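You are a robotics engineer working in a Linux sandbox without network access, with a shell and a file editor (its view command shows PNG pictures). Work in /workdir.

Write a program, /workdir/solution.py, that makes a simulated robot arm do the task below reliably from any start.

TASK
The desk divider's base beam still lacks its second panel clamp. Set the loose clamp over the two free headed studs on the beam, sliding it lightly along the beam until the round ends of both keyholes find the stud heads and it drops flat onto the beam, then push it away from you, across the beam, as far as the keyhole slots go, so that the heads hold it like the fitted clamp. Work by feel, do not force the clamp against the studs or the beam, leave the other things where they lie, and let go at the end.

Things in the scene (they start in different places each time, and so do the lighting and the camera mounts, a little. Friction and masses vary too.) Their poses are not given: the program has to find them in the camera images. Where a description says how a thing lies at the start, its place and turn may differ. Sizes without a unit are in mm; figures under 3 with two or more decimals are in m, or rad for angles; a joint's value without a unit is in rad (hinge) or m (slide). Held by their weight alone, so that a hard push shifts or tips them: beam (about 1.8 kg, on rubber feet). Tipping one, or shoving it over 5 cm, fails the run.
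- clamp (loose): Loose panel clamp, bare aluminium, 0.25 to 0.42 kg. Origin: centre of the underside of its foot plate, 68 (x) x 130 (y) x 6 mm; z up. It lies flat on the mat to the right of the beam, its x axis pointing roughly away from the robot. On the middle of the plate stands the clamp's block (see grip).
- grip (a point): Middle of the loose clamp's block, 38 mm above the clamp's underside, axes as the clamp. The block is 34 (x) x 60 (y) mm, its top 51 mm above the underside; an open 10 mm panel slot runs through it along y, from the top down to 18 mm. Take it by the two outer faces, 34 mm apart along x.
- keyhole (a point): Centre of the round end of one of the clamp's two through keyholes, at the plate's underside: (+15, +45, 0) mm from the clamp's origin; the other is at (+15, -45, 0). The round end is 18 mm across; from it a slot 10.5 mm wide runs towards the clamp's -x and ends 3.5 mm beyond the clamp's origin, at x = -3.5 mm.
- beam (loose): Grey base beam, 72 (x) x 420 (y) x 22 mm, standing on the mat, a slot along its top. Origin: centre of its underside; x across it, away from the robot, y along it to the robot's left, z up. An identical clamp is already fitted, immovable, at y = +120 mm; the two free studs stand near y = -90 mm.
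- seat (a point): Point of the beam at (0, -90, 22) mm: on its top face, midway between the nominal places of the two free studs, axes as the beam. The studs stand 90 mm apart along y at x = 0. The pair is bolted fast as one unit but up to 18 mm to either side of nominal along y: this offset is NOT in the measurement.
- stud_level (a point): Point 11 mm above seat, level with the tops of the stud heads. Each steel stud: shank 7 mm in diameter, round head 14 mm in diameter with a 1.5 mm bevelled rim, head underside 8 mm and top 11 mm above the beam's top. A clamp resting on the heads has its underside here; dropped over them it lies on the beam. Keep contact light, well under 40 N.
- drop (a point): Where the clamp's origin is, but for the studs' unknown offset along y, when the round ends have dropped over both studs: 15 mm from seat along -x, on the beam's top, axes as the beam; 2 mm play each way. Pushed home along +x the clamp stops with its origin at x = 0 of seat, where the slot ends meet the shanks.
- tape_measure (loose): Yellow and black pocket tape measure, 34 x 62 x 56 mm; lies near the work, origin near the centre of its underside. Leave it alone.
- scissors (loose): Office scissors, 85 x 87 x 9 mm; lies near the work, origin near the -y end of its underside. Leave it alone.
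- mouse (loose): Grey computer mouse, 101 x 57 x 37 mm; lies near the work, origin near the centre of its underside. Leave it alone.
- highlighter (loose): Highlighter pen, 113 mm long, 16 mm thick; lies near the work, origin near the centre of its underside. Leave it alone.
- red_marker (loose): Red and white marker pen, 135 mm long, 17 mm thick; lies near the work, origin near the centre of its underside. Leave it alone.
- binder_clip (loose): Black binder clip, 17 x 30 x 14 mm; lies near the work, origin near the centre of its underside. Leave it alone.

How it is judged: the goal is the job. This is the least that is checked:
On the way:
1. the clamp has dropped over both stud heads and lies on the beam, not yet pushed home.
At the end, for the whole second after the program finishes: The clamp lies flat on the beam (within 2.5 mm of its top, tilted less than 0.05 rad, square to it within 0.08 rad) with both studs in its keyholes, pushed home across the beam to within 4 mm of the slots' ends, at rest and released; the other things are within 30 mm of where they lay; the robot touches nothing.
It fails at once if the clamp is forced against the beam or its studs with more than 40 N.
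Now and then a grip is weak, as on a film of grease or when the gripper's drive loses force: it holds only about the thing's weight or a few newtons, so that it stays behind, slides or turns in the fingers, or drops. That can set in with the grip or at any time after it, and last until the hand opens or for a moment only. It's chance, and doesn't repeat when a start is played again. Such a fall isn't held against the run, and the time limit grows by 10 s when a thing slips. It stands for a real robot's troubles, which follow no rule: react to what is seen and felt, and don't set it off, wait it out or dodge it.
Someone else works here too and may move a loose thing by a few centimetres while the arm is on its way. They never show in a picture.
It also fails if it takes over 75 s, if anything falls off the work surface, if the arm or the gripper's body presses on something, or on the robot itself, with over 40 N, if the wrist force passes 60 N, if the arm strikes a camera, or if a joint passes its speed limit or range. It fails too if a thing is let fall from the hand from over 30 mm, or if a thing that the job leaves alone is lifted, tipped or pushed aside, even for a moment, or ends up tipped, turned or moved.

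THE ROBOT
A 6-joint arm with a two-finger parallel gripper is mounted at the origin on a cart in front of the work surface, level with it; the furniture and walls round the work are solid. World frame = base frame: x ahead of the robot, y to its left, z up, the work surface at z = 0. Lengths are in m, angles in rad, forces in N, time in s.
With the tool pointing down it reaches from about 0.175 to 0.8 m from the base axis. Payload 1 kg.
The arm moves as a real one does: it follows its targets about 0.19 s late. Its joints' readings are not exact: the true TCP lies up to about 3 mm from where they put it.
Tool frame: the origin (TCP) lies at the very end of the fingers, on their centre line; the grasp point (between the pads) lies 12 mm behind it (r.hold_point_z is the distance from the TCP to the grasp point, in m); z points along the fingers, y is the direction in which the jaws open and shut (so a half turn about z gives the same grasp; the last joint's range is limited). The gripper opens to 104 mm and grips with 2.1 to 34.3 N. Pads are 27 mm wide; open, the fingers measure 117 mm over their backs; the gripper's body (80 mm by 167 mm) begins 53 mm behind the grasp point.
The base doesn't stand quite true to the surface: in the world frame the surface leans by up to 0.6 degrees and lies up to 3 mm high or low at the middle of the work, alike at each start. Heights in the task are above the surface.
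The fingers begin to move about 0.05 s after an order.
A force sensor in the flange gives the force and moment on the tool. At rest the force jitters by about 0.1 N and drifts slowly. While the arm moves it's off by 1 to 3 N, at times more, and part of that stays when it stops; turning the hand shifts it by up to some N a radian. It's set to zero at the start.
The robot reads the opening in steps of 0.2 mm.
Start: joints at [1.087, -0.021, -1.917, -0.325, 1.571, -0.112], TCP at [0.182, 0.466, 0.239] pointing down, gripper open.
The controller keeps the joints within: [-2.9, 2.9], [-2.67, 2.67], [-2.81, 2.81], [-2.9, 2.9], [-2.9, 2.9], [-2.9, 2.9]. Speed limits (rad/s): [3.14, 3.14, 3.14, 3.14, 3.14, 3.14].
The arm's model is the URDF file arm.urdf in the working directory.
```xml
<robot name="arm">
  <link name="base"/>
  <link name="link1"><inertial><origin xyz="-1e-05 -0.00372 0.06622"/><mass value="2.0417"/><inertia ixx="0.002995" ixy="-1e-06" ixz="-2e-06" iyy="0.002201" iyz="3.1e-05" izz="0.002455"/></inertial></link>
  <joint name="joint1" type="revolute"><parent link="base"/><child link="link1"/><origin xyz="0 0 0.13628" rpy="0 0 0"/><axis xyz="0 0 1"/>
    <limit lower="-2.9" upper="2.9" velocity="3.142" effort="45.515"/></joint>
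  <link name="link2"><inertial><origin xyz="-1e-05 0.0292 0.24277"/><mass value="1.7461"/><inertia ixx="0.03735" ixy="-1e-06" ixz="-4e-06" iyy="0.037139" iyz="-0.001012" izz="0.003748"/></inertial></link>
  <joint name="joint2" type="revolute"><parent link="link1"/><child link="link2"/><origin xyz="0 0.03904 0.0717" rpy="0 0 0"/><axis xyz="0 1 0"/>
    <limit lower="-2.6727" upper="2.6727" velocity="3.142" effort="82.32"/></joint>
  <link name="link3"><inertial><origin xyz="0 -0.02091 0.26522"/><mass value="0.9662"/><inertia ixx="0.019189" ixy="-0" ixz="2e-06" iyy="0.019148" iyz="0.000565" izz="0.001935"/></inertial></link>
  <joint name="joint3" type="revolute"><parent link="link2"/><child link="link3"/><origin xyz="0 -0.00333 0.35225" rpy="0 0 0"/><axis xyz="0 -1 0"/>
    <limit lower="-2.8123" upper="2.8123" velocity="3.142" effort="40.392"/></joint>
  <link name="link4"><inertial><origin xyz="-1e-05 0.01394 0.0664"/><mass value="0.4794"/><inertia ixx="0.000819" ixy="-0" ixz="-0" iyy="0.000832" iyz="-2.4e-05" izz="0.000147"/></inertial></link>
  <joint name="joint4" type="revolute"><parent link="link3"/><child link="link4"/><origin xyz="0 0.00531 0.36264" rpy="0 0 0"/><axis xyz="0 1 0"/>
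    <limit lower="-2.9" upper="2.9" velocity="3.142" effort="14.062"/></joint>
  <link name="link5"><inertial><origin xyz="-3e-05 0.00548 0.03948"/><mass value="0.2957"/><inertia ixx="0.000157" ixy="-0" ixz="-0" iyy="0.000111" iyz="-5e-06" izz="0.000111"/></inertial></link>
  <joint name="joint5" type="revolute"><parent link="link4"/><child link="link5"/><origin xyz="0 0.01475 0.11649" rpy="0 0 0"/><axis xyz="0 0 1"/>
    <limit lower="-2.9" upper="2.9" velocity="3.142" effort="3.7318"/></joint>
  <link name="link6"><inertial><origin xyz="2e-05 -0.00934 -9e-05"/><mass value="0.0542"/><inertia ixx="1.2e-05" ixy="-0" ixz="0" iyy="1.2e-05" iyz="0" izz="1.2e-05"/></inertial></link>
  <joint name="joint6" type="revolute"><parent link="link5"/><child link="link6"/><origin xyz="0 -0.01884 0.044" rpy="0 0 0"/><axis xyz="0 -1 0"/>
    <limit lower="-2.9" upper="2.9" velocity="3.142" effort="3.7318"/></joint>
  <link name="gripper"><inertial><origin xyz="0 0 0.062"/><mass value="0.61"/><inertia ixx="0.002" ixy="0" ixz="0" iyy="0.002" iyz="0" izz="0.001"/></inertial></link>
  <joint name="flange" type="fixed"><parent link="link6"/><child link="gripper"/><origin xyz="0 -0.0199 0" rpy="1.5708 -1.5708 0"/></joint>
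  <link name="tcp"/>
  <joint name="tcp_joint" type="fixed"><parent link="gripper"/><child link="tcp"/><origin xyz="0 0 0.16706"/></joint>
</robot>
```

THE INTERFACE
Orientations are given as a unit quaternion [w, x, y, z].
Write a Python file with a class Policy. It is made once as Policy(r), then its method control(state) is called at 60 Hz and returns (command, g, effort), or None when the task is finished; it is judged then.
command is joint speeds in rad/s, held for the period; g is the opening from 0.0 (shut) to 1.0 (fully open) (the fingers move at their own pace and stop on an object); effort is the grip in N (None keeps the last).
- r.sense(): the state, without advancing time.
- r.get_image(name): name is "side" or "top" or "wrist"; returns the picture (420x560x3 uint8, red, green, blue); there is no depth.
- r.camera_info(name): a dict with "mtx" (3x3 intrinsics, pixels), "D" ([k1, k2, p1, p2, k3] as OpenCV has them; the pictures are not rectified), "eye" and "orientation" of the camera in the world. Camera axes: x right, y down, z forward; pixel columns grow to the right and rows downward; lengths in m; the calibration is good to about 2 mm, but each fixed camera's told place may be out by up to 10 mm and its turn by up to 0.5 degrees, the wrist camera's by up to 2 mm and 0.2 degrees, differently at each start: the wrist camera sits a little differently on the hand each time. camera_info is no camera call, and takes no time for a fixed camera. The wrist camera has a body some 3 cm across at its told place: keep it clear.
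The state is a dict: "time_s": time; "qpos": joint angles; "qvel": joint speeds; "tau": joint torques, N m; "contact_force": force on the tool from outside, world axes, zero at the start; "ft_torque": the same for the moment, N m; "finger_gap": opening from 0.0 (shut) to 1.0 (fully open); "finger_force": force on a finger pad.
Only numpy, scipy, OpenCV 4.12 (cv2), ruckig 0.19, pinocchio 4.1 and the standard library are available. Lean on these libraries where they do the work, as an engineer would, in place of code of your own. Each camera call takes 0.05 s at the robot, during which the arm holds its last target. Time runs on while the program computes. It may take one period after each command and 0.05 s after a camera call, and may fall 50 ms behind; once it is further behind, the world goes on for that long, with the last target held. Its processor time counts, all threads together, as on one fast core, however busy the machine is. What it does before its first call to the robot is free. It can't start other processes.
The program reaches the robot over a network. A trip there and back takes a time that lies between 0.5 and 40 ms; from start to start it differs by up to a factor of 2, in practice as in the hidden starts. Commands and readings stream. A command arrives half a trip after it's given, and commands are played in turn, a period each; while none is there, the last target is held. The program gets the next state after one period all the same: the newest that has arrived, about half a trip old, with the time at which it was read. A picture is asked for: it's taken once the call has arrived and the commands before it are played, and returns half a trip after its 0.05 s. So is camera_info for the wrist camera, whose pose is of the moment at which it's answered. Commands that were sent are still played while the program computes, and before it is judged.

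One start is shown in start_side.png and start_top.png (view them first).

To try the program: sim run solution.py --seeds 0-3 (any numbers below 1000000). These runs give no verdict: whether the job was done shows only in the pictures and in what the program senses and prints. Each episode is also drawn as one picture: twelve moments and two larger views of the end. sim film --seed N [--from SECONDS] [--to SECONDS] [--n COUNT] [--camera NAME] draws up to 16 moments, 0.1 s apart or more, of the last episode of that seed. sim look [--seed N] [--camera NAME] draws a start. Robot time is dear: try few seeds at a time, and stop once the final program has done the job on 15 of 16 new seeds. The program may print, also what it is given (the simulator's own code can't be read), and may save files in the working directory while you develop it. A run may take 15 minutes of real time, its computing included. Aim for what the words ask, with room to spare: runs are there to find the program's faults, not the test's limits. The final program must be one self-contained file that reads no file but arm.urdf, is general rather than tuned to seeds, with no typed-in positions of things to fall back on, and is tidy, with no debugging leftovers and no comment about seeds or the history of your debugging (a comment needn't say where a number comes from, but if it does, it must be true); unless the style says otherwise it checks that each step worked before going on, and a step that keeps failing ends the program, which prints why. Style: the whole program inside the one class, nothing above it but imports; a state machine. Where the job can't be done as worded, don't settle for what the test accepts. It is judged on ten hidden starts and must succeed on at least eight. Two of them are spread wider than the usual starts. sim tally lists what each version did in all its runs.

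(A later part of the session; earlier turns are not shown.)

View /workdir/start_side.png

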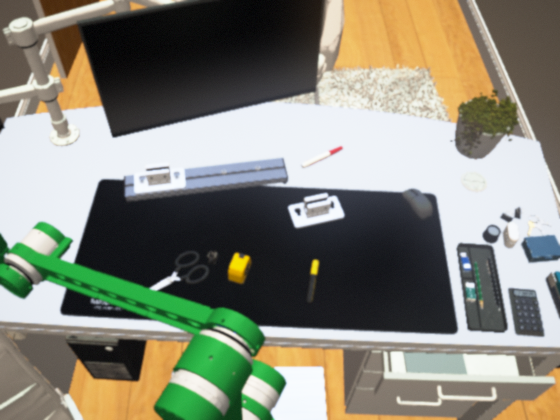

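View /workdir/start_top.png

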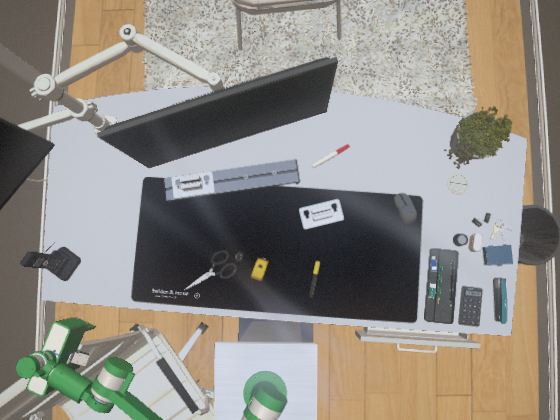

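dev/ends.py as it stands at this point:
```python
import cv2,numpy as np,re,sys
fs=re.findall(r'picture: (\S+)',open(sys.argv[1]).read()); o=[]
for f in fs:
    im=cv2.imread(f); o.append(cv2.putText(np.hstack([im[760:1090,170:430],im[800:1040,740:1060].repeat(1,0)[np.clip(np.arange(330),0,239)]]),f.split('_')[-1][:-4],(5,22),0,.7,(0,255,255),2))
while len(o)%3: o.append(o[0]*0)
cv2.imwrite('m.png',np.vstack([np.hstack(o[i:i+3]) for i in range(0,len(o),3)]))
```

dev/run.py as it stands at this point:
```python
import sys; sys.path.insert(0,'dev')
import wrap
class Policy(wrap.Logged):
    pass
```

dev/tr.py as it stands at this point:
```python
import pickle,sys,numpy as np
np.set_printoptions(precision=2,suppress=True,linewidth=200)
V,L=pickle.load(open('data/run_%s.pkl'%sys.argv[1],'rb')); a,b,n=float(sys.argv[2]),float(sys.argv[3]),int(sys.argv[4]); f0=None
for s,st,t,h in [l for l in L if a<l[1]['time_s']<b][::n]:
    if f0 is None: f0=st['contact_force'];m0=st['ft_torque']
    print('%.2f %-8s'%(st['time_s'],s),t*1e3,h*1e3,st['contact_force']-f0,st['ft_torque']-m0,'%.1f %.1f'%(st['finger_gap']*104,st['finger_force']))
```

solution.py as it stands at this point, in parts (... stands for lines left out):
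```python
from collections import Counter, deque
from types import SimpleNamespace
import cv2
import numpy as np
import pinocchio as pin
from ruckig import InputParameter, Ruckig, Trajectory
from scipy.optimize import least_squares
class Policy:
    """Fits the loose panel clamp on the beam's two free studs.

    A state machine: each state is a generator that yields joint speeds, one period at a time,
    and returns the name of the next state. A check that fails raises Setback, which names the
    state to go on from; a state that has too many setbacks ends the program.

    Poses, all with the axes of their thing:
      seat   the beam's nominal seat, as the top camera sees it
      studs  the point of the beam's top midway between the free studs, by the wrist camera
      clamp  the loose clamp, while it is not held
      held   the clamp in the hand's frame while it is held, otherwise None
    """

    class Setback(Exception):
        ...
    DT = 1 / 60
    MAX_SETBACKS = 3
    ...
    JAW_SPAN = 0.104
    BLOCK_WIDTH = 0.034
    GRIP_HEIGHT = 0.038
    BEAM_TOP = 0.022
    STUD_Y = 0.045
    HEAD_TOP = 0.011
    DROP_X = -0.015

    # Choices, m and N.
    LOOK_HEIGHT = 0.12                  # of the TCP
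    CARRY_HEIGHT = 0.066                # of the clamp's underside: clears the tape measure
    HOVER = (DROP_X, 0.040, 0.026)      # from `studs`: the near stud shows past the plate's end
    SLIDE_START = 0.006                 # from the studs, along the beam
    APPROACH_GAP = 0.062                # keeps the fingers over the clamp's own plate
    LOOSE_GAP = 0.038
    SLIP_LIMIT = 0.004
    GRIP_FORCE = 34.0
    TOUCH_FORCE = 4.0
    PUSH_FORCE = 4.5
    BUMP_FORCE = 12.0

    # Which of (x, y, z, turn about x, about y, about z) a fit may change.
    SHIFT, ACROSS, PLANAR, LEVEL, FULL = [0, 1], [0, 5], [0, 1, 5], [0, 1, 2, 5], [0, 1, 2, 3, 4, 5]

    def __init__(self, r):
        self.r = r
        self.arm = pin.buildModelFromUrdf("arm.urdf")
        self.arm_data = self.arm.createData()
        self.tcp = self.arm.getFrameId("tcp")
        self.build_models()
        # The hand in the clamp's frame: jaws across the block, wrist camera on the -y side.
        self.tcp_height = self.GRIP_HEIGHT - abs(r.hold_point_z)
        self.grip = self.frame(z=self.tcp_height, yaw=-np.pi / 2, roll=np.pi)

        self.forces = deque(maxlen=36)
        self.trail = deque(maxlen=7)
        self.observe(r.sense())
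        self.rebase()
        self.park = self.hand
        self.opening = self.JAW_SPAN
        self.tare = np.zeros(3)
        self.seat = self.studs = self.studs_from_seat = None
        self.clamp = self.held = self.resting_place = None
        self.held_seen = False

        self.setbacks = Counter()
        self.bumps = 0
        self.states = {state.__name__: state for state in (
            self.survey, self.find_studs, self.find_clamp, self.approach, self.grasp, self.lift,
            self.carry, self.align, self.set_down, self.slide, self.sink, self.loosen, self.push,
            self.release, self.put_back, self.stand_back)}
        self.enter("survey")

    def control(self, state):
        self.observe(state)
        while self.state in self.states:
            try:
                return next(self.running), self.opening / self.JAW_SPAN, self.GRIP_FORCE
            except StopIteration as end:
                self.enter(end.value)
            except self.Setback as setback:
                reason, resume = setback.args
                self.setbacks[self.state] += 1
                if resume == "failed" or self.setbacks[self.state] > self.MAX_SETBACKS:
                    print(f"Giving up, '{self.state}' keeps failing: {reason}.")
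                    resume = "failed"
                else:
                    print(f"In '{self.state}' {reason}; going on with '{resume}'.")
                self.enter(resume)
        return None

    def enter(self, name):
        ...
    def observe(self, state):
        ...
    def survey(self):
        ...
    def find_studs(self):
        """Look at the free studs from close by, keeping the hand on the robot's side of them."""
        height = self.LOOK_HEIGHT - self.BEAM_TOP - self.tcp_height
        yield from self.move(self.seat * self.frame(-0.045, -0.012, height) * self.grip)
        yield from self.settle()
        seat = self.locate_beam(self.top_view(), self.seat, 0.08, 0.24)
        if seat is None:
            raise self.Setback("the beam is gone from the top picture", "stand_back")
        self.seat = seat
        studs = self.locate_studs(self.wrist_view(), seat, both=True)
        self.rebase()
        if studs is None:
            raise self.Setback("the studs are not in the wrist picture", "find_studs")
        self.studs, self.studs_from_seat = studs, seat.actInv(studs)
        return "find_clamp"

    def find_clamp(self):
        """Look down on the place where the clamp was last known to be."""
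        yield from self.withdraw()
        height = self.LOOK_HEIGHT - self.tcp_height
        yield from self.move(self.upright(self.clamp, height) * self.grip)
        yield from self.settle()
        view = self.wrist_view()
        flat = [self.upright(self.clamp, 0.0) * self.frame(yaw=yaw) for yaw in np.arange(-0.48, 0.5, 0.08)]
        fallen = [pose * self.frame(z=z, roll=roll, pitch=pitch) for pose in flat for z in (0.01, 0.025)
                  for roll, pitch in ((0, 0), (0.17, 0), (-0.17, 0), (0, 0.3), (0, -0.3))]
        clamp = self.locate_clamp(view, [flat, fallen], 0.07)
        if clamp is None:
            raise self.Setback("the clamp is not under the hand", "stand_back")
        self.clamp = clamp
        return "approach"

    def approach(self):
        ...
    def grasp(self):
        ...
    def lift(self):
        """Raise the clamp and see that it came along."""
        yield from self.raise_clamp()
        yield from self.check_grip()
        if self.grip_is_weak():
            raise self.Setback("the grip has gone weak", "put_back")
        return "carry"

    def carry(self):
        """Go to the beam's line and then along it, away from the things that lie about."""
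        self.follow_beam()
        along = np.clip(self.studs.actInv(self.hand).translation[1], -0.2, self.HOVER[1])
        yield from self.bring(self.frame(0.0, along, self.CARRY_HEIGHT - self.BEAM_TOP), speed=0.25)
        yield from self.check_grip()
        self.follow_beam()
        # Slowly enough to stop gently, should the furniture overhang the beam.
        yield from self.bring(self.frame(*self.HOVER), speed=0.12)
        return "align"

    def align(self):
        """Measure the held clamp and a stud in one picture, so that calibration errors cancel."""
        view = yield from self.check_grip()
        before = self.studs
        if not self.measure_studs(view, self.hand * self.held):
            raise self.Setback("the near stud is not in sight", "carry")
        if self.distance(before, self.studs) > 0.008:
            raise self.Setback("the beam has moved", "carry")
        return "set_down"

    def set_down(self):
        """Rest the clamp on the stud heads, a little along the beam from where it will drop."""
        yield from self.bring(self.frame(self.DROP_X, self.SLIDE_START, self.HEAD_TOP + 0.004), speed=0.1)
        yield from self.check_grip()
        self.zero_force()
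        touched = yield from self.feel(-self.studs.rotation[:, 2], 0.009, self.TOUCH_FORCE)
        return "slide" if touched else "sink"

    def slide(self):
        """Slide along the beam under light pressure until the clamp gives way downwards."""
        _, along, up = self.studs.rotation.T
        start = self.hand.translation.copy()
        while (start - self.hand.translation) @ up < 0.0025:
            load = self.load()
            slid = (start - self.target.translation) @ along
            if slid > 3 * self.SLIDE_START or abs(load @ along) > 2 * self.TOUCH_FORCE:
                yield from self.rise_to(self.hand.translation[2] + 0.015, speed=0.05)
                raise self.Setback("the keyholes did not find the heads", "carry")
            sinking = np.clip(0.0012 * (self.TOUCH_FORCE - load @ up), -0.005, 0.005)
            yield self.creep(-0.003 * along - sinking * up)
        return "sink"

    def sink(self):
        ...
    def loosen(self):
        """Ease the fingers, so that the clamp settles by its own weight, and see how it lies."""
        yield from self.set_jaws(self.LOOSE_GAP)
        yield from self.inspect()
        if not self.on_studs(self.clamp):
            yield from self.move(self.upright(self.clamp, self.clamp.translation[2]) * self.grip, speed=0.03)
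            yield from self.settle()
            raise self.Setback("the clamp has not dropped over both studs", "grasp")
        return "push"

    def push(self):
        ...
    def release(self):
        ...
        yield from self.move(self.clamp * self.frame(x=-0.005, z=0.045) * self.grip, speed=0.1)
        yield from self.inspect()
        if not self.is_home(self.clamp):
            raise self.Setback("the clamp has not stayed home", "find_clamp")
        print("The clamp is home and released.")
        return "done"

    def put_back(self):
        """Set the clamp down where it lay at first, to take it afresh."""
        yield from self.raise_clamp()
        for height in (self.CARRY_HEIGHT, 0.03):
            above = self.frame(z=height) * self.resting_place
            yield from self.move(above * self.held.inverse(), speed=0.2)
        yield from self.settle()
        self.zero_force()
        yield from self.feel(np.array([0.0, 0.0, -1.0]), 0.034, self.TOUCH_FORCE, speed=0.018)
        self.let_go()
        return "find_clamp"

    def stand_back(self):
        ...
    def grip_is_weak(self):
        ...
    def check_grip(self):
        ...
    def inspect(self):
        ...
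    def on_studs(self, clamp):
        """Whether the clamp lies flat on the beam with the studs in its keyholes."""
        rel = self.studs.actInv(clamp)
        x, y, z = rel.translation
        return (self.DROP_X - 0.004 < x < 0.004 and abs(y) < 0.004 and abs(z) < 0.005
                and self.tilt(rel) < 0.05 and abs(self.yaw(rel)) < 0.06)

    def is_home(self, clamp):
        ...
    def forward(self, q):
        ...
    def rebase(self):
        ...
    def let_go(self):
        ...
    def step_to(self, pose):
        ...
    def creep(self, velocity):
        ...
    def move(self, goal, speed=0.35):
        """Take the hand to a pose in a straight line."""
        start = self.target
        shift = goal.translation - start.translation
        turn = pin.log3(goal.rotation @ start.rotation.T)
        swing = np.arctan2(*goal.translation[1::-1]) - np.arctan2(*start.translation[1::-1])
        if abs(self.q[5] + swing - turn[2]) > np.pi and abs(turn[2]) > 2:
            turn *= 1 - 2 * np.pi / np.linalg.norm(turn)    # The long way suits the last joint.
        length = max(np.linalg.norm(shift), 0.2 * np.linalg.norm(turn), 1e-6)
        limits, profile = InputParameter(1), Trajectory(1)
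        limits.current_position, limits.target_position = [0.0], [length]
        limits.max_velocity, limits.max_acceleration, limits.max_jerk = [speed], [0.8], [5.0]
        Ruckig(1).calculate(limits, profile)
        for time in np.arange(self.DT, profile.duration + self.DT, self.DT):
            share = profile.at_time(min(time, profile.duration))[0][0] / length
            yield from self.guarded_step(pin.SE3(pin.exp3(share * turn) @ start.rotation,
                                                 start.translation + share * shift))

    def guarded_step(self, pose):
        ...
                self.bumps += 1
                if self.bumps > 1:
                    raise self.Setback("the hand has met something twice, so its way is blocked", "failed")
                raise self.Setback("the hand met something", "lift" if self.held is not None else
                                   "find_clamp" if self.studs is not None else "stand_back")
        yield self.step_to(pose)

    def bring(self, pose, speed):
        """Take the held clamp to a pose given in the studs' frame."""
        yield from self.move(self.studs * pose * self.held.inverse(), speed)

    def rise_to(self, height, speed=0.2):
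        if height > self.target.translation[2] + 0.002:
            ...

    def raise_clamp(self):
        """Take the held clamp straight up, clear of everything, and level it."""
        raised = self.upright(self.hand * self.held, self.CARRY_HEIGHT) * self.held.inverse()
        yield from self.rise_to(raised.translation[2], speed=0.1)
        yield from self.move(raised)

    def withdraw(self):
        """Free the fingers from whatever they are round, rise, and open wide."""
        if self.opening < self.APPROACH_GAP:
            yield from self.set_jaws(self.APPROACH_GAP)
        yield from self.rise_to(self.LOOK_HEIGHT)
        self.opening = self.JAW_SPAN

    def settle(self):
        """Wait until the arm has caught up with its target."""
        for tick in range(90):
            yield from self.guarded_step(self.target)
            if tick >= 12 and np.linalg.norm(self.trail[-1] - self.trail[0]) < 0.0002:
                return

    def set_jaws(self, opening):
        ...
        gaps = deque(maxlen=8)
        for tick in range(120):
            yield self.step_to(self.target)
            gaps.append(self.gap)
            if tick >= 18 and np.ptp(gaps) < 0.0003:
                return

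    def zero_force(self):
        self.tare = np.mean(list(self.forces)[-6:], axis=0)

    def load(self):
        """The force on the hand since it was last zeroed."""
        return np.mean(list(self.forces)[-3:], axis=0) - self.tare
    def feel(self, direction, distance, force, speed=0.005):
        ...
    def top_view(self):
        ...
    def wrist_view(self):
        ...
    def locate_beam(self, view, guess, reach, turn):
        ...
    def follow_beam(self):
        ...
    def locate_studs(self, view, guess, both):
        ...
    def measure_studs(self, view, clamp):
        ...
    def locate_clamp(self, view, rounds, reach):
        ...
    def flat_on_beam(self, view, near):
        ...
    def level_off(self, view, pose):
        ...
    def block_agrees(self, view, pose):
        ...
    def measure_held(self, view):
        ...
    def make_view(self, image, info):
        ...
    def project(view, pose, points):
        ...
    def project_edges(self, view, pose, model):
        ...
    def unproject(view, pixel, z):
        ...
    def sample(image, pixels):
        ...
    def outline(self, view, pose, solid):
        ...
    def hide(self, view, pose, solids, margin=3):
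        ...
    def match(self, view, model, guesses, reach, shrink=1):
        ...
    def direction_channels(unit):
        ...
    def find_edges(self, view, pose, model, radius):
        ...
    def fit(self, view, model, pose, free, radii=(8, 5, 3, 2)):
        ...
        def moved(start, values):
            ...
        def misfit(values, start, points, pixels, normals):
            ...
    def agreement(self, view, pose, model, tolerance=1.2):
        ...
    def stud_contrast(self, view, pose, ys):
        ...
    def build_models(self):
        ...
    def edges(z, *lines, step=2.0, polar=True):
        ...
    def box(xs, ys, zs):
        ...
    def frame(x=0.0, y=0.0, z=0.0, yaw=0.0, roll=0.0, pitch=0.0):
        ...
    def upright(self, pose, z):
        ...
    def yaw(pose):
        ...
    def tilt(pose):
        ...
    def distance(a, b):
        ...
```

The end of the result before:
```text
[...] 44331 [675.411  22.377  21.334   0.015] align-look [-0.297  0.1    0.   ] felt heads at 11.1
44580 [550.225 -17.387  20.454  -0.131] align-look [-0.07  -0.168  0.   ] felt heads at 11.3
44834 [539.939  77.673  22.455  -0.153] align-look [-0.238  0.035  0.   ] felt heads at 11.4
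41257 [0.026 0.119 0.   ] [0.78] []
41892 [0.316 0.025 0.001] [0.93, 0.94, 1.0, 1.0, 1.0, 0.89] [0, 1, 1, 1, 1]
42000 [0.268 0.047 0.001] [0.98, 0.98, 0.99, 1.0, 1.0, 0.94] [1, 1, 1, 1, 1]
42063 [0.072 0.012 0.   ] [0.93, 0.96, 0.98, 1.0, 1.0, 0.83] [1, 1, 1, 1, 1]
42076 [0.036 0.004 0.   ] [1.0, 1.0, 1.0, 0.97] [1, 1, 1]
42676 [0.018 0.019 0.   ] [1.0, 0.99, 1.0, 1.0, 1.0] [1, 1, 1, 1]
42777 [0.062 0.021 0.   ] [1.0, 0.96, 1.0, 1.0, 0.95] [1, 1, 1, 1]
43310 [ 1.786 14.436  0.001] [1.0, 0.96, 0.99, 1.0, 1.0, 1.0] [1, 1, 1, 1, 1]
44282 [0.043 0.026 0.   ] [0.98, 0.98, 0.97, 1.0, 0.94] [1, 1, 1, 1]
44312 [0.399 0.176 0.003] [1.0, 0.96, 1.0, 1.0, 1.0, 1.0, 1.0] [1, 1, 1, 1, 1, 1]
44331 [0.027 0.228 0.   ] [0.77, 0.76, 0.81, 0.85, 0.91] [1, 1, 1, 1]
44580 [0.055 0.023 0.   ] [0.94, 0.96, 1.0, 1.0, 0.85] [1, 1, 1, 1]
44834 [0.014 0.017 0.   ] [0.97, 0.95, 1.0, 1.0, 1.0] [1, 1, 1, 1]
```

```bash
cd /workdir; awk 'length>112' solution.py; sim run solution.py --seeds 501,600-607 | tee dev/b1.txt | grep -v drawn; python3 dev/ends.py dev/b1.txt
```

View /workdir/m.png

```text
seed 501: ran (31.95 s, 1.69 s of it while the program computed)
  peaks (forces smoothed over 0.04 s; joint_speed as a share of its limit): {'wrist_N': 6.96, 'joint_speed': 0.32}
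  printed:
    The clamp is home and released.
seed 600: ran (30.29 s, 1.69 s of it while the program computed)
  peaks (forces smoothed over 0.04 s; joint_speed as a share of its limit): {'wrist_N': 7.8, 'joint_speed': 0.42}
  printed:
    The clamp is home and released.
seed 601: stopped at 17.19 s: the arm or the gripper's body pressed on something with over 40 N (gripper body/arm wrist3 on monitor_arm c13) (17.19 s, 1.22 s of it while the program computed)
  peaks (forces smoothed over 0.04 s; joint_speed as a share of its limit): {'wrist_N': 45.5, 'joint_speed': 0.33}
  printed:
    In 'carry' the hand met something; going on with 'lift'.
seed 602: ran (30.16 s, 1.39 s of it while the program computed)
  peaks (forces smoothed over 0.04 s; joint_speed as a share of its limit): {'wrist_N': 7.31, 'joint_speed': 0.63}
  printed:
    The clamp is home and released.
seed 603: ran (30.3 s, 1.74 s of it while the program computed)
  peaks (forces smoothed over 0.04 s; joint_speed as a share of its limit): {'wrist_N': 7.26, 'joint_speed': 0.34}
  printed:
    The clamp is home and released.
seed 604: ran (31.05 s, 1.43 s of it while the program computed)
  peaks (forces smoothed over 0.04 s; joint_speed as a share of its limit): {'wrist_N': 8.4, 'joint_speed': 0.34}; upsets: ['clamp was moved 19 mm at 5.2 s']
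  printed:
    The clamp is home and released.
seed 605: ran (30.5 s, 1.21 s of it while the program computed)
  peaks (forces smoothed over 0.04 s; joint_speed as a share of its limit): {'wrist_N': 7.85, 'joint_speed': 0.35}
  printed:
    The clamp is home and released.
seed 606: ran (30.85 s, 1.09 s of it while the program computed)
  peaks (forces smoothed over 0.04 s; joint_speed as a share of its limit): {'wrist_N': 6.91, 'joint_speed': 0.37}; upsets: ['clamp was moved 31 mm at 4.8 s']
  printed:
    The clamp is home and released.
seed 607: ran (30.15 s, 1.31 s of it while the program computed)
  peaks (forces smoothed over 0.04 s; joint_speed as a share of its limit): {'wrist_N': 7.55, 'joint_speed': 0.39}; upsets: ['clamp was moved 21 mm at 4.5 s']
  printed:
    The clamp is home and released.
9 run
```

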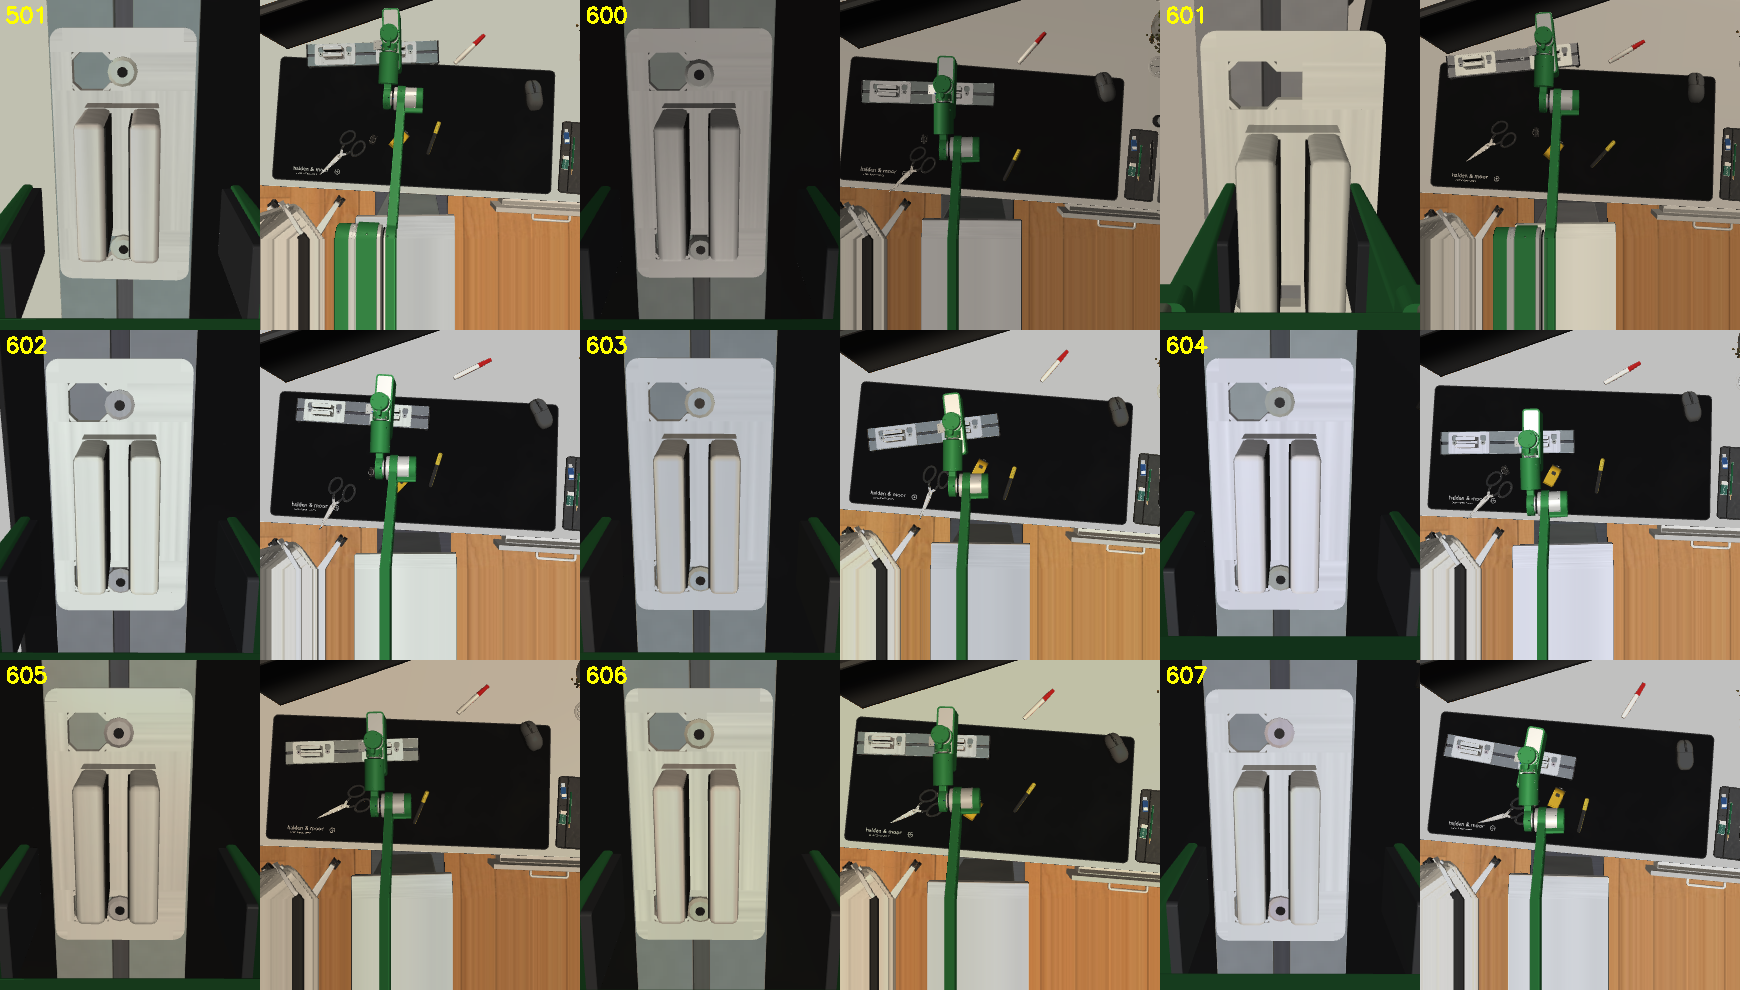

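```bash
cd /workdir; cp solution.py dev/v_upright.py; python3 - <<'E'
s=open('solution.py').read()
def rep(a,b):
    global s
    assert s.count(a)==1,a
    s=s.replace(a,b)
def between(a,b,new):
    global s
    i=s.index(a); j=s.index(b,i); s=s[:i]+new+s[j:]
rep('''    Poses, all with''','''    Where furniture overhangs the seat, the gripper's body does not fit there upright. The hand
    then leans towards the robot by the angle `lean`, tips the clamp in over the studs, and pushes
    it home from behind with shut fingers.

    Poses, all with''')
rep('''    HOVER = (DROP_X, 0.040, 0.026)      # from `studs`: the near stud shows past the plate's end
''','''    HOVER_Y, HOVER_Z = 0.040, 0.026     # from `studs`: the near stud shows past the plate's end
''')
rep('''    BUMP_FORCE = 12.0
''','''    REACH_FORCE = 6.0
    BUMP_FORCE = 12.0

    # Leaning, rad. Beyond SLIDE_LEAN the beam's edge leaves the plate too little room to drop.
    MIN_LEAN, SLIDE_LEAN, MAX_LEAN = 0.12, 0.2, 0.4
''')
rep('''        self.held_seen = False

''','''        self.held_seen = False
        self.lean = 0.0

''')
between("            self.survey, self.find_studs,","        self.enter(\"survey\")",'''            self.survey, self.find_studs, self.try_reach, self.find_clamp, self.approach, self.grasp,
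            self.lift, self.carry, self.align, self.set_down, self.slide, self.sink, self.loosen,
            self.get_behind, self.push, self.release, self.put_back, self.stand_back)}
''')
rep('''Giving up, '{self.state}' keeps failing: {reason}.''','''Giving up in '{self.state}': {reason}.''')
rep('''seat.actInv(studs)
        return "find_clamp"
''','''seat.actInv(studs)
        return "try_reach"

    def try_reach(self):
        """Reach slowly over the seat with the empty hand, to feel whether there is room for it."""
        across, along, _ = self.studs.rotation.T
        x, y, _ = self.studs.actInv(self.hand).translation
        yield from self.shift(-y * along, speed=0.05)
        yield from self.settle()
        self.zero_force()
        self.lean = 0.0
        if (yield from self.feel(across, 0.006 - x, self.REACH_FORCE, speed=0.02)):
            lack = self.DROP_X + 0.007 - self.studs.actInv(self.hand).translation[0]
            yield from self.shift(-0.02 * across, speed=0.1)
            self.lean = max(lack / 0.098, self.MIN_LEAN)    # The body gives way 98 mm a radian.
            if self.lean > self.MAX_LEAN:
                raise self.Setback("there is no room for the hand over the studs", "failed")
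            print(f"Something overhangs the studs: the hand will lean by {self.lean:.2f} rad.")
        return "find_clamp"
''')
rep('''known to be."""
''','''known to be."""
        x, y, _ = self.studs.actInv(self.clamp).translation
        if self.lean and x > -0.05 and y > -0.15:
            raise self.Setback("the clamp lies under the overhang, where the hand cannot take it", "failed")
''')
between("    def carry(self):","    def align(self):",'''    def carry(self):
        """Go to the beam's line and then along it, away from the things that lie about."""
        entry_x, hover_x = (2 * self.DROP_X, 2 * self.DROP_X) if self.lean else (0.0, self.DROP_X)
        self.follow_beam()
        entry_y = np.clip(self.studs.actInv(self.hand).translation[1], -0.2, self.HOVER_Y)
        height = self.CARRY_HEIGHT - self.BEAM_TOP + 0.049 * self.lean
        yield from self.bring(entry_x, entry_y, height, speed=0.25)
        yield from self.check_grip()
        self.follow_beam()
        yield from self.bring(hover_x, self.HOVER_Y, self.HOVER_Z, speed=0.2)
        return "align"

''')
between("        yield from self.bring(self.frame(self.DROP_X, self.SLIDE_START","    def slide(self):",'''        offset = self.SLIDE_START if self.lean < self.SLIDE_LEAN else 0.0
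        clearance = 0.004 + 0.012 * self.lean
        yield from self.bring(self.DROP_X, offset, self.HEAD_TOP + clearance, speed=0.1)
        yield from self.check_grip()
        self.zero_force()
        if offset and (yield from self.feel(-self.studs.rotation[:, 2], clearance + 0.005, self.TOUCH_FORCE)):
            return "slide"
        return "sink"

''')
between("        yield from self.set_jaws(self.LOOSE_GAP)","    def put_back(self):",'''        gap = self.LOOSE_GAP + 0.11 * self.lean
        for self.opening in np.arange(self.BLOCK_WIDTH, min(gap, self.gap + 0.05), 0.03 * self.DT):
            yield self.step_to(self.target)
        yield from self.set_jaws(gap)
        yield from self.inspect()
        if not self.on_studs(self.clamp):
            yield from self.move(self.clamp * self.grip, speed=0.03)
            yield from self.settle()
            raise self.Setback("the clamp has not dropped over both studs", "grasp")
        return "get_behind" if self.lean else "push"

    def get_behind(self):
        """Take the leaning hand over the block and put its shut fingers down on the near side."""
        x, y, _ = self.studs.actInv(self.clamp).translation
        behind = self.studs * self.frame(x - 0.032, y, 0.024, pitch=-self.lean) * self.frame(z=-self.tcp_height)
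        yield from self.shift([0.0, 0.0, 0.03], speed=0.1)
        yield from self.move(self.frame(z=0.04) * behind * self.grip, speed=0.1)
        yield from self.set_jaws(0.0)
        yield from self.move(behind * self.grip, speed=0.06)
        yield from self.settle()
        return "push"

    def push(self):
        """Push the block's near face across the beam until the slot ends stop the clamp."""
        across = self.studs.rotation[:, 0]
        # Where the TCP is, across the beam, with the clamp home.
        end = -self.BLOCK_WIDTH / 2 + (-0.004 if self.lean else self.gap / 2)
        way = end - self.studs.actInv(self.hand).translation[0]
        self.zero_force()
        if not (yield from self.feel(across, way - 0.004, self.PUSH_FORCE, speed=0.007)):
            yield from self.feel(across, 0.009, self.PUSH_FORCE, speed=0.003)
        self.clamp = self.studs * self.frame(self.studs.actInv(self.hand).translation[0] - end)
        yield from self.shift(-0.002 * across, speed=0.02)
        yield from self.inspect()
        if not self.is_home(self.clamp):
            raise self.Setback("the clamp did not reach the slot ends", "push" if self.lean else "loosen")
        return "release"

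    def release(self):
        """Let go, draw back, and check that the clamp has stayed home."""
        if not self.lean:
            yield from self.set_jaws(self.APPROACH_GAP)
        yield from self.shift([-0.005, 0.0, 0.045], speed=0.1)
        yield from self.inspect()
        if not self.is_home(self.clamp):
            raise self.Setback("the clamp has not stayed home", "find_clamp")
        print("The clamp is home and released.")
        return "done"

''')
rep('''        for self.opening in np.arange(self.BLOCK_WIDTH, min(gap, self.gap + 0.05), 0.03 * self.DT):
            yield self.step_to(self.target)
''','''        for opening in np.arange(self.gap, gap, 0.03 * self.DT):
            self.opening = opening
            yield self.step_to(self.target)
''')
between("    def bring(self","    def withdraw(self):",'''    def shift(self, offset, speed):
        yield from self.move(self.frame(*offset) * self.target, speed)

    def rise_to(self, height, speed=0.2):
        if height > self.target.translation[2] + 0.002:
            yield from self.shift([0.0, 0.0, height - self.target.translation[2]], speed)

    def bring(self, x, y, z, speed):
        """Take the held clamp to a place in the studs' frame, leaning about its keyholes."""
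        clamp = self.studs * self.frame(x - self.DROP_X, y, z, pitch=-self.lean) * self.frame(self.DROP_X)
        yield from self.move(clamp * self.held.inverse(), 0.04 if self.bumps else speed)

    def raise_clamp(self):
        """Take the held clamp straight up, clear of everything, and set it level or at its lean."""
        clamp = self.upright(self.hand * self.held, self.CARRY_HEIGHT + 0.034 * self.lean)
        raised = clamp * self.frame(pitch=-self.lean) * self.held.inverse()
        yield from self.rise_to(raised.translation[2], speed=0.1)
        yield from self.move(raised)

''')
open('solution.py','w').write(s)
E
sim run dev/run.py --seeds 601,201 | cut -c1-180
```

```text
seed 601: ran (27.97 s, 1.41 s of it while the program computed)
  peaks (forces smoothed over 0.04 s; joint_speed as a share of its limit): {'wrist_N': 22.23, 'joint_speed': 0.33}
  printed:
    data/run_41794342.pkl
    0.0 survey || studs None || clamp None
    0.2 find_studs || studs None || clamp None
    4.4 try_reach || studs 678.4 86.9 19.7 | 0.000 -0.000 0.090 || clamp -216.7 -231.2 -19.7 | 0.000 -0.000 0.010
    In 'try_reach' the hand met something; going on with 'find_clamp'.
    8.6 find_clamp || studs 678.4 86.9 19.7 | 0.000 -0.000 0.090 || clamp -216.7 -231.2 -19.7 | 0.000 -0.000 0.010
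    10.8 approach || studs 678.4 86.9 19.7 | 0.000 -0.000 0.090 || clamp -203.9 -227.5 -19.4 | 0.000 -0.000 0.046
    13.6 grasp || studs 678.4 86.9 19.7 | 0.000 -0.000 0.090 || clamp -203.7 -227.4 -19.8 | 0.000 -0.000 0.046
    13.9 lift || studs 678.4 86.9 19.7 | 0.000 -0.000 0.090 || clamp held 0.0 0.0 0.0 | 0.000 -0.000 0.000 at -203.3 -226.9 -19.6 | -0.000 -0.001 0.046
    15.5 carry || studs 678.4 86.9 19.7 | 0.000 -0.000 0.090 || clamp held -0.8 -0.3 -0.0 | -0.000 -0.000 -0.001 at -204.0 -227.0 46.2 | 0.000 -0.000 0.045
    Giving up in 'carry': the hand has met something twice, so its way is blocked.
    26.6 failed || studs 678.4 86.9 19.7 | 0.000 -0.000 0.090 || clamp held -0.8 -0.3 -0.0 | -0.000 -0.000 -0.001 at -17.1 -44.5 30.0 | -0.004 0.004 -0.008
seed 201: stopped at 26.46 s: the arm or the gripper's body pressed on something with over 40 N (gripper body/arm wrist3 on monitor_arm c13) (26.46 s, 1.03 s of it while the progra
  peaks (forces smoothed over 0.04 s; joint_speed as a share of its limit): {'wrist_N': 40.99, 'joint_speed': 0.32}
  printed:
    data/run_41257278.pkl
    0.0 survey || studs None || clamp None
    0.2 find_studs || studs None || clamp None
    4.2 try_reach || studs 696.7 67.9 19.0 | 0.000 -0.000 0.143 || clamp -300.2 -313.9 -19.0 | 0.000 0.000 -0.243
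    In 'try_reach' the hand met something; going on with 'find_clamp'.
    6.7 find_clamp || studs 696.7 67.9 19.0 | 0.000 -0.000 0.143 || clamp -300.2 -313.9 -19.0 | 0.000 0.000 -0.243
    8.9 approach || studs 696.7 67.9 19.0 | 0.000 -0.000 0.143 || clamp -299.5 -321.1 -18.5 | 0.000 0.000 -0.273
    11.6 grasp || studs 696.7 67.9 19.0 | 0.000 -0.000 0.143 || clamp -299.4 -321.0 -18.9 | 0.000 0.000 -0.273
    12.0 lift || studs 696.7 67.9 19.0 | 0.000 -0.000 0.143 || clamp held 0.0 0.0 0.0 | 0.000 -0.000 0.000 at -299.2 -320.9 -18.8 | -0.000 -0.000 -0.272
    13.5 carry || studs 696.7 67.9 19.0 | 0.000 -0.000 0.143 || clamp held 0.1 -0.1 -0.1 | -0.000 -0.000 -0.004 at -299.1 -320.8 46.8 | 0.000 0.000 -0.276
seed 201 drawn, picture: /workdir/pics/film_64_201.png
seed 601 drawn, picture: /workdir/pics/film_64_601.png
2 run
```

```bash
cd /workdir; python3 dev/tr.py 41794342 7.3 8.4 4 | cut -c1-100; python3 - <<'E'
s=open('solution.py').read()
def rep(a,b):
    global s
    assert s.count(a)==1,a
    s=s.replace(a,b)
def between(a,b,new):
    global s
    i=s.index(a); j=s.index(b,i); s=s[:i]+new+s[j:]
between("        for time in np.arange(self.DT, profile","    def shift(self",'''        # Turning the hand shifts the force reading, by up to about 10 N a radian.
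        before, allowed = self.force(6), 1.5 * self.BUMP_FORCE + 10 * (np.linalg.norm(turn) + abs(swing))
        for time in np.arange(self.DT, profile.duration + self.DT, self.DT):
            yield from self.give_way(shift, self.force(3) - before, allowed)
            yield from self.give_way(shift, self.jolt(), self.BUMP_FORCE)
            share = profile.at_time(min(time, profile.duration))[0][0] / length
            yield self.step_to(pin.SE3(pin.exp3(share * turn) @ start.rotation,
                                       start.translation + share * shift))

    def give_way(self, heading, force, limit):
        """If a force above the limit opposes free motion, draw the hand back from it."""
        if np.linalg.norm(force) < limit or force @ heading >= 0:
            return
        away = force / np.linalg.norm(force) - heading / np.linalg.norm(heading)
        back = self.frame(*(0.005 * away)) * self.hand
        for _ in range(30):
            yield self.step_to(back)
        self.bumps += 1
        if self.bumps > 1:
            raise self.Setback("the hand has met something twice, so its way is blocked", "failed")
        raise self.Setback("the hand met something", "lift" if self.held is not None else
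                           "find_clamp" if self.studs is not None else "stand_back")

''')
rep('''            yield from self.guarded_step(self.target)
''','''            lead = self.target.translation - self.hand.translation
            if np.linalg.norm(lead) > 0.002:
                yield from self.give_way(lead, self.jolt(), self.BUMP_FORCE)
            yield self.step_to(self.target)
''')
between("    def zero_force(self):","    def feel(",'''    def force(self, periods):
        return np.median(list(self.forces)[-periods:], axis=0)

    def jolt(self):
        """How the force differs from what it has lately been."""
        return self.force(3) - self.force(self.forces.maxlen)

    def zero_force(self):
        self.tare = self.force(7)

    def load(self):
        """The force on the hand since it was last zeroed."""
        return self.force(3) - self.tare

''')
rep("deque(maxlen=36)","deque(maxlen=42)")
open('solution.py','w').write(s)
E
sim run dev/run.py --seeds 601,201 | cut -c1-180
```

```text
7.31 try_reach [650.31  84.32 120.87] [645.95  84.28 120.87] [0. 0. 0.] [0. 0. 0.] 104.0 0.0
7.38 try_reach [651.64  84.44 120.87] [647.28  84.4  120.87] [0.41 0.15 0.07] [-0.    0.02 -0.01] 10
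7.44 try_reach [652.97  84.56 120.87] [648.6   84.55 120.87] [ 0.86  0.1  -0.17] [0.01 0.01 0.02] 10
7.51 try_reach [654.3   84.68 120.87] [649.93  84.67 120.86] [ 0.12  0.49 -0.02] [-0.01  0.03  0.01]
7.58 try_reach [655.62  84.8  120.87] [651.25  84.8  120.86] [-0.2   0.65  0.63] [-0.    0.    0.01]
7.64 try_reach [656.95  84.91 120.87] [652.59  84.89 120.87] [-0.14  0.59  0.56] [-0.01  0.01 -0.  ]
7.71 try_reach [658.28  85.03 120.87] [653.92  85.02 120.86] [0.85 0.39 0.7 ] [0.01 0.02 0.01] 104.0
7.78 try_reach [659.61  85.15 120.87] [655.25  85.13 120.86] [0.21 0.49 0.97] [ 0.01  0.02 -0.  ] 10
7.84 try_reach [660.93  85.27 120.87] [656.57  85.26 120.86] [-0.02 -0.14  0.89] [-0.01  0.01  0.01]
7.91 try_reach [662.26  85.39 120.87] [657.9   85.38 120.86] [0.47 0.6  0.81] [ 0.01  0.01 -0.  ] 10
7.97 try_reach [663.59  85.51 120.87] [659.23  85.49 120.86] [0.1  0.93 0.44] [0. 0. 0.] 104.0 0.0
8.04 try_reach [662.59  85.42 120.87] [659.51  84.72 120.24] [-10.69  -0.5    2.75] [-0.09  0.9   0.
8.11 try_reach [652.05  80.21 117.26] [659.59  83.45 119.14] [-21.83  -3.79   5.07] [-0.23  1.11  0.
8.18 try_reach [652.05  80.21 117.26] [659.57  83.36 119.04] [-11.96  -2.35   2.68] [-0.19  0.8   0.
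8.24 try_reach [652.05  80.21 117.26] [658.96  83.34 118.83] [ 1.04 -0.08  0.93] [ 0.01 -0.02 -0.01]
8.31 try_reach [652.05  80.21 117.26] [656.67  82.5  117.92] [1.49 0.19 0.75] [ 0.02  0.01 -0.01] 10
8.38 try_reach [652.05  80.21 117.26] [654.79  81.68 117.16] [1.23 0.54 0.25] [ 0.   -0.01 -0.01] 10
seed 601: ran (38.57 s, 1.7 s of it while the program computed)
  peaks (forces smoothed over 0.04 s; joint_speed as a share of its limit): {'wrist_N': 23.99, 'joint_speed': 0.33}
  printed:
    data/run_41794342.pkl
    0.0 survey || studs None || clamp None
    0.2 find_studs || studs None || clamp None
    4.2 try_reach || studs 678.4 86.8 19.7 | 0.000 -0.000 0.090 || clamp -216.7 -231.1 -19.7 | 0.000 -0.000 0.010
    Something overhangs the studs: the hand will lean by 0.12 rad.
    8.4 find_clamp || studs 678.4 86.8 19.7 | 0.000 -0.000 0.090 || clamp -216.7 -231.1 -19.7 | 0.000 -0.000 0.010
    10.3 approach || studs 678.4 86.8 19.7 | 0.000 -0.000 0.090 || clamp -203.9 -227.5 -19.4 | 0.000 -0.000 0.046
    13.1 grasp || studs 678.4 86.8 19.7 | 0.000 -0.000 0.090 || clamp -203.7 -227.3 -19.8 | 0.000 -0.000 0.046
    13.4 lift || studs 678.4 86.8 19.7 | 0.000 -0.000 0.090 || clamp held 0.0 0.0 0.0 | 0.000 -0.000 0.000 at -203.2 -226.8 -19.6 | -0.000 -0.001 0.046
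    15.4 carry || studs 678.4 86.8 19.7 | 0.000 -0.000 0.090 || clamp held -1.0 -0.3 0.0 | 0.002 0.008 0.001 at -203.9 -227.0 50.4 | 0.002 -0.112 0.048
    19.2 align || studs 678.4 86.8 19.7 | 0.000 -0.000 0.090 || clamp held -1.0 -0.3 0.0 | 0.002 0.008 0.001 at -31.0 33.4 25.3 | 0.003 -0.119 0.006
    19.6 set_down || studs 678.2 86.7 19.7 | 0.000 -0.000 0.090 || clamp held -1.0 -0.3 0.0 | 0.002 0.008 0.001 at -29.7 39.4 24.2 | -0.002 -0.120 -0.000
    22.4 slide || studs 678.2 86.7 19.7 | 0.000 -0.000 0.090 || clamp held -1.0 -0.3 0.0 | 0.002 0.008 0.001 at -13.4 6.5 9.8 | 0.000 -0.125 0.001
    24.4 sink || studs 678.2 86.7 19.7 | 0.000 -0.000 0.090 || clamp held -1.0 -0.3 0.0 | 0.002 0.008 0.001 at -15.4 1.6 7.3 | -0.000 -0.119 0.002
    25.4 loosen || studs 678.2 86.7 19.7 | 0.000 -0.000 0.090 || clamp -13.6 0.5 4.4 | 0.003 -0.124 0.001
    26.7 get_behind || studs 678.4 86.9 19.7 | 0.000 -0.000 0.090 || clamp -17.4 0.0 0.0 | 0.000 0.000 -0.005
    29.9 push || studs 678.4 86.9 19.7 | 0.000 -0.000 0.090 || clamp -17.4 0.0 0.0 | 0.000 0.000 -0.005
    35.5 release || studs 678.4 86.9 19.7 | 0.000 -0.000 0.090 || clamp -0.2 0.2 -0.4 | 0.007 0.027 0.001
    The clamp is home and released.
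    37.2 done || studs 678.4 86.9 19.7 | 0.000 -0.000 0.090 || clamp 0.5 0.1 0.0 | 0.000 0.000 -0.007
seed 201: ran (35.97 s, 1.96 s of it while the program computed)
  peaks (forces smoothed over 0.04 s; joint_speed as a share of its limit): {'wrist_N': 27.74, 'joint_speed': 0.32}
  printed:
    data/run_41257278.pkl
    0.0 survey || studs None || clamp None
    0.2 find_studs || studs None || clamp None
    4.2 try_reach || studs 696.7 67.9 19.0 | 0.000 -0.000 0.143 || clamp -300.2 -313.9 -19.0 | 0.000 0.000 -0.243
    Something overhangs the studs: the hand will lean by 0.23 rad.
    6.7 find_clamp || studs 696.7 67.9 19.0 | 0.000 -0.000 0.143 || clamp -300.2 -313.9 -19.0 | 0.000 0.000 -0.243
    8.9 approach || studs 696.7 67.9 19.0 | 0.000 -0.000 0.143 || clamp -299.4 -321.0 -18.6 | 0.000 0.000 -0.272
    11.6 grasp || studs 696.7 67.9 19.0 | 0.000 -0.000 0.143 || clamp -299.4 -321.0 -18.9 | 0.000 0.000 -0.273
    11.9 lift || studs 696.7 67.9 19.0 | 0.000 -0.000 0.143 || clamp held 0.0 0.0 0.0 | 0.000 -0.000 0.000 at -299.2 -320.8 -18.9 | -0.000 -0.000 -0.272
    14.1 carry || studs 696.7 67.9 19.0 | 0.000 -0.000 0.143 || clamp held -0.1 -0.2 0.1 | 0.002 0.007 -0.001 at -299.1 -320.9 55.0 | 0.001 -0.224 -0.272
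    18.6 align || studs 696.7 67.9 19.0 | 0.000 -0.000 0.143 || clamp held -0.1 -0.2 0.1 | 0.002 0.007 -0.001 at -29.2 34.2 25.0 | 0.002 -0.232 0.005
    19.4 set_down || studs 696.5 67.9 19.0 | 0.000 -0.000 0.143 || clamp held -0.1 -0.2 0.1 | 0.002 0.007 -0.001 at -29.3 40.1 22.6 | -0.000 -0.230 0.001
    20.6 sink || studs 696.5 67.9 19.0 | 0.000 -0.000 0.143 || clamp held -0.1 -0.2 0.1 | 0.002 0.007 -0.001 at -14.6 -0.1 14.3 | 0.000 -0.230 -0.000
    22.6 loosen || studs 696.5 67.9 19.0 | 0.000 -0.000 0.143 || clamp -13.6 0.7 6.9 | 0.001 -0.234 0.001
    24.2 get_behind || studs 696.8 67.8 19.0 | 0.000 -0.000 0.143 || clamp -17.8 0.9 0.0 | 0.000 0.000 -0.004
    27.5 push || studs 696.8 67.8 19.0 | 0.000 -0.000 0.143 || clamp -17.8 0.9 0.0 | 0.000 0.000 -0.004
    32.8 release || studs 696.8 67.8 19.0 | 0.000 -0.000 0.143 || clamp -0.2 0.8 -0.2 | 0.009 0.022 0.002
    The clamp is home and released.
    34.5 done || studs 696.8 67.9 19.0 | 0.000 -0.000 0.143 || clamp 0.3 0.7 -0.0 | 0.000 0.000 -0.003
seed 201 drawn, picture: /workdir/pics/film_66_201.png
seed 601 drawn, picture: /workdir/pics/film_66_601.png
2 run
```

```bash
cd /workdir; python3 - <<'E'
s=open('solution.py').read()
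def rep(a,b):
    global s
    assert s.count(a)==1,a
    s=s.replace(a,b)
rep("self.REACH_FORCE, speed=0.02)","self.TOUCH_FORCE, speed=0.012)")
rep("    REACH_FORCE = 6.0\n","")
rep("self.DROP_X - 0.004 < x < 0.004 and abs(y) < 0.004 and","self.DROP_X - 0.0065 < x < 0.004 and abs(y) < 0.0065 and")
open('solution.py','w').write(s)
E
sim run dev/run.py --seeds 333,459 | cut -c1-180 | tee dev/b1.txt; python3 dev/ends.py dev/b1.txt
```

View /workdir/m.png

```text
seed 333: ran (25.15 s, 1.34 s of it while the program computed)
  peaks (forces smoothed over 0.04 s; joint_speed as a share of its limit): {'wrist_N': 12.6, 'joint_speed': 0.4}
  printed:
    data/run_42088520.pkl
    0.0 survey || studs None || clamp None
    0.2 find_studs || studs None || clamp None
    4.0 try_reach || studs 674.1 163.8 21.5 | 0.000 -0.000 0.030 || clamp -131.0 -327.3 -21.5 | 0.000 -0.000 0.470
    Something overhangs the studs: the hand will lean by 0.33 rad.
    6.9 find_clamp || studs 674.1 163.8 21.5 | 0.000 -0.000 0.030 || clamp -131.0 -327.3 -21.5 | 0.000 -0.000 0.470
    9.0 approach || studs 674.1 163.8 21.5 | 0.000 -0.000 0.030 || clamp -121.6 -320.9 -19.8 | 0.000 -0.000 0.499
    11.8 grasp || studs 674.1 163.8 21.5 | 0.000 -0.000 0.030 || clamp -121.5 -320.8 -20.1 | 0.000 -0.000 0.499
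    12.1 lift || studs 674.1 163.8 21.5 | 0.000 -0.000 0.030 || clamp held 0.0 0.0 0.0 | 0.000 -0.000 0.000 at -121.5 -320.8 -20.0 | -0.001 0.000 0.499
    14.4 carry || studs 674.1 163.8 21.5 | 0.000 -0.000 0.030 || clamp held 0.7 0.1 -0.4 | 0.005 0.005 0.002 at -120.5 -320.1 55.5 | 0.004 -0.319 0.503
    18.5 align || studs 674.1 163.8 21.5 | 0.000 -0.000 0.030 || clamp held 0.7 0.1 -0.4 | 0.005 0.005 0.002 at -30.5 33.9 21.9 | 0.003 -0.324 0.005
    19.0 set_down || studs 673.3 163.8 21.5 | 0.000 -0.000 0.030 || clamp held 0.7 0.1 -0.4 | 0.005 0.005 0.002 at -28.4 40.0 21.2 | 0.000 -0.325 0.000
    20.2 sink || studs 673.3 163.8 21.5 | 0.000 -0.000 0.030 || clamp held 0.7 0.1 -0.4 | 0.005 0.005 0.002 at -14.2 0.0 14.2 | 0.001 -0.325 -0.000
    21.6 loosen || studs 673.3 163.8 21.5 | 0.000 -0.000 0.030 || clamp -13.3 1.1 9.8 | 0.001 -0.329 0.001
    In 'loosen' the clamp is not seen on the beam; going on with 'find_clamp'.
    23.6 find_clamp || studs 673.3 163.8 21.5 | 0.000 -0.000 0.030 || clamp -13.3 1.1 9.8 | 0.001 -0.329 0.001
    Giving up in 'find_clamp': the clamp lies under the overhang, where the hand cannot take it.
    23.6 failed || studs 673.3 163.8 21.5 | 0.000 -0.000 0.030 || clamp -13.3 1.1 9.8 | 0.001 -0.329 0.001
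seed 459: ran (38.62 s, 1.77 s of it while the program computed)
  peaks (forces smoothed over 0.04 s; joint_speed as a share of its limit): {'wrist_N': 15.11, 'joint_speed': 0.41}; upsets: ['clamp was moved 28 mm at 8.3 s']
  printed:
    data/run_42646698.pkl
    0.0 survey || studs None || clamp None
    0.2 find_studs || studs None || clamp None
    4.1 try_reach || studs 660.8 150.3 19.4 | 0.000 -0.000 0.155 || clamp -194.4 -303.4 -19.4 | 0.000 -0.000 0.645
    Something overhangs the studs: the hand will lean by 0.14 rad.
    7.6 find_clamp || studs 660.8 150.3 19.4 | 0.000 -0.000 0.155 || clamp -194.4 -303.4 -19.4 | 0.000 -0.000 0.645
    9.7 approach || studs 660.8 150.3 19.4 | 0.000 -0.000 0.155 || clamp -194.1 -325.0 -19.8 | 0.000 -0.000 0.682
    12.4 grasp || studs 660.8 150.3 19.4 | 0.000 -0.000 0.155 || clamp -193.9 -325.0 -20.0 | 0.000 -0.000 0.682
    12.7 lift || studs 660.8 150.3 19.4 | 0.000 -0.000 0.155 || clamp held 0.0 0.0 0.0 | 0.000 -0.000 0.000 at -193.4 -324.5 -19.9 | 0.000 -0.001 0.681
    14.8 carry || studs 660.8 150.3 19.4 | 0.000 -0.000 0.155 || clamp held -1.1 0.0 -0.4 | 0.002 0.008 -0.000 at -194.0 -324.9 51.1 | 0.002 -0.134 0.682
    19.1 align || studs 660.8 150.3 19.4 | 0.000 -0.000 0.155 || clamp held -1.1 0.0 -0.4 | 0.002 0.008 -0.000 at -30.7 33.2 25.4 | 0.003 -0.142 0.006
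    19.6 set_down || studs 660.7 149.7 19.4 | 0.000 -0.000 0.155 || clamp held -1.1 0.0 -0.4 | 0.002 0.008 -0.000 at -29.7 40.1 23.9 | -0.002 -0.143 0.000
    22.4 slide || studs 660.7 149.7 19.4 | 0.000 -0.000 0.155 || clamp held -1.1 0.0 -0.4 | 0.002 0.008 -0.000 at -13.4 6.3 9.9 | -0.000 -0.147 0.001
    24.4 sink || studs 660.7 149.7 19.4 | 0.000 -0.000 0.155 || clamp held -1.1 0.0 -0.4 | 0.002 0.008 -0.000 at -15.4 1.4 7.3 | -0.000 -0.141 0.002
    25.4 loosen || studs 660.7 149.7 19.4 | 0.000 -0.000 0.155 || clamp -13.6 0.3 4.3 | -0.000 -0.147 0.001
    26.7 get_behind || studs 660.9 150.1 19.4 | 0.000 -0.000 0.155 || clamp -18.4 0.3 0.0 | 0.000 -0.000 0.001
    29.9 push || studs 660.9 150.1 19.4 | 0.000 -0.000 0.155 || clamp -18.4 0.3 0.0 | 0.000 -0.000 0.001
    35.7 release || studs 660.8 150.1 19.4 | 0.000 -0.000 0.155 || clamp -0.1 0.2 0.0 | 0.000 -0.000 0.000
    The clamp is home and released.
    37.1 done || studs 660.8 150.1 19.4 | 0.000 -0.000 0.155 || clamp -0.3 0.3 0.0 | 0.000 -0.000 0.002
seed 333 drawn, picture: /workdir/pics/film_68_333.png
seed 459 drawn, picture: /workdir/pics/film_68_459.png
2 run
```

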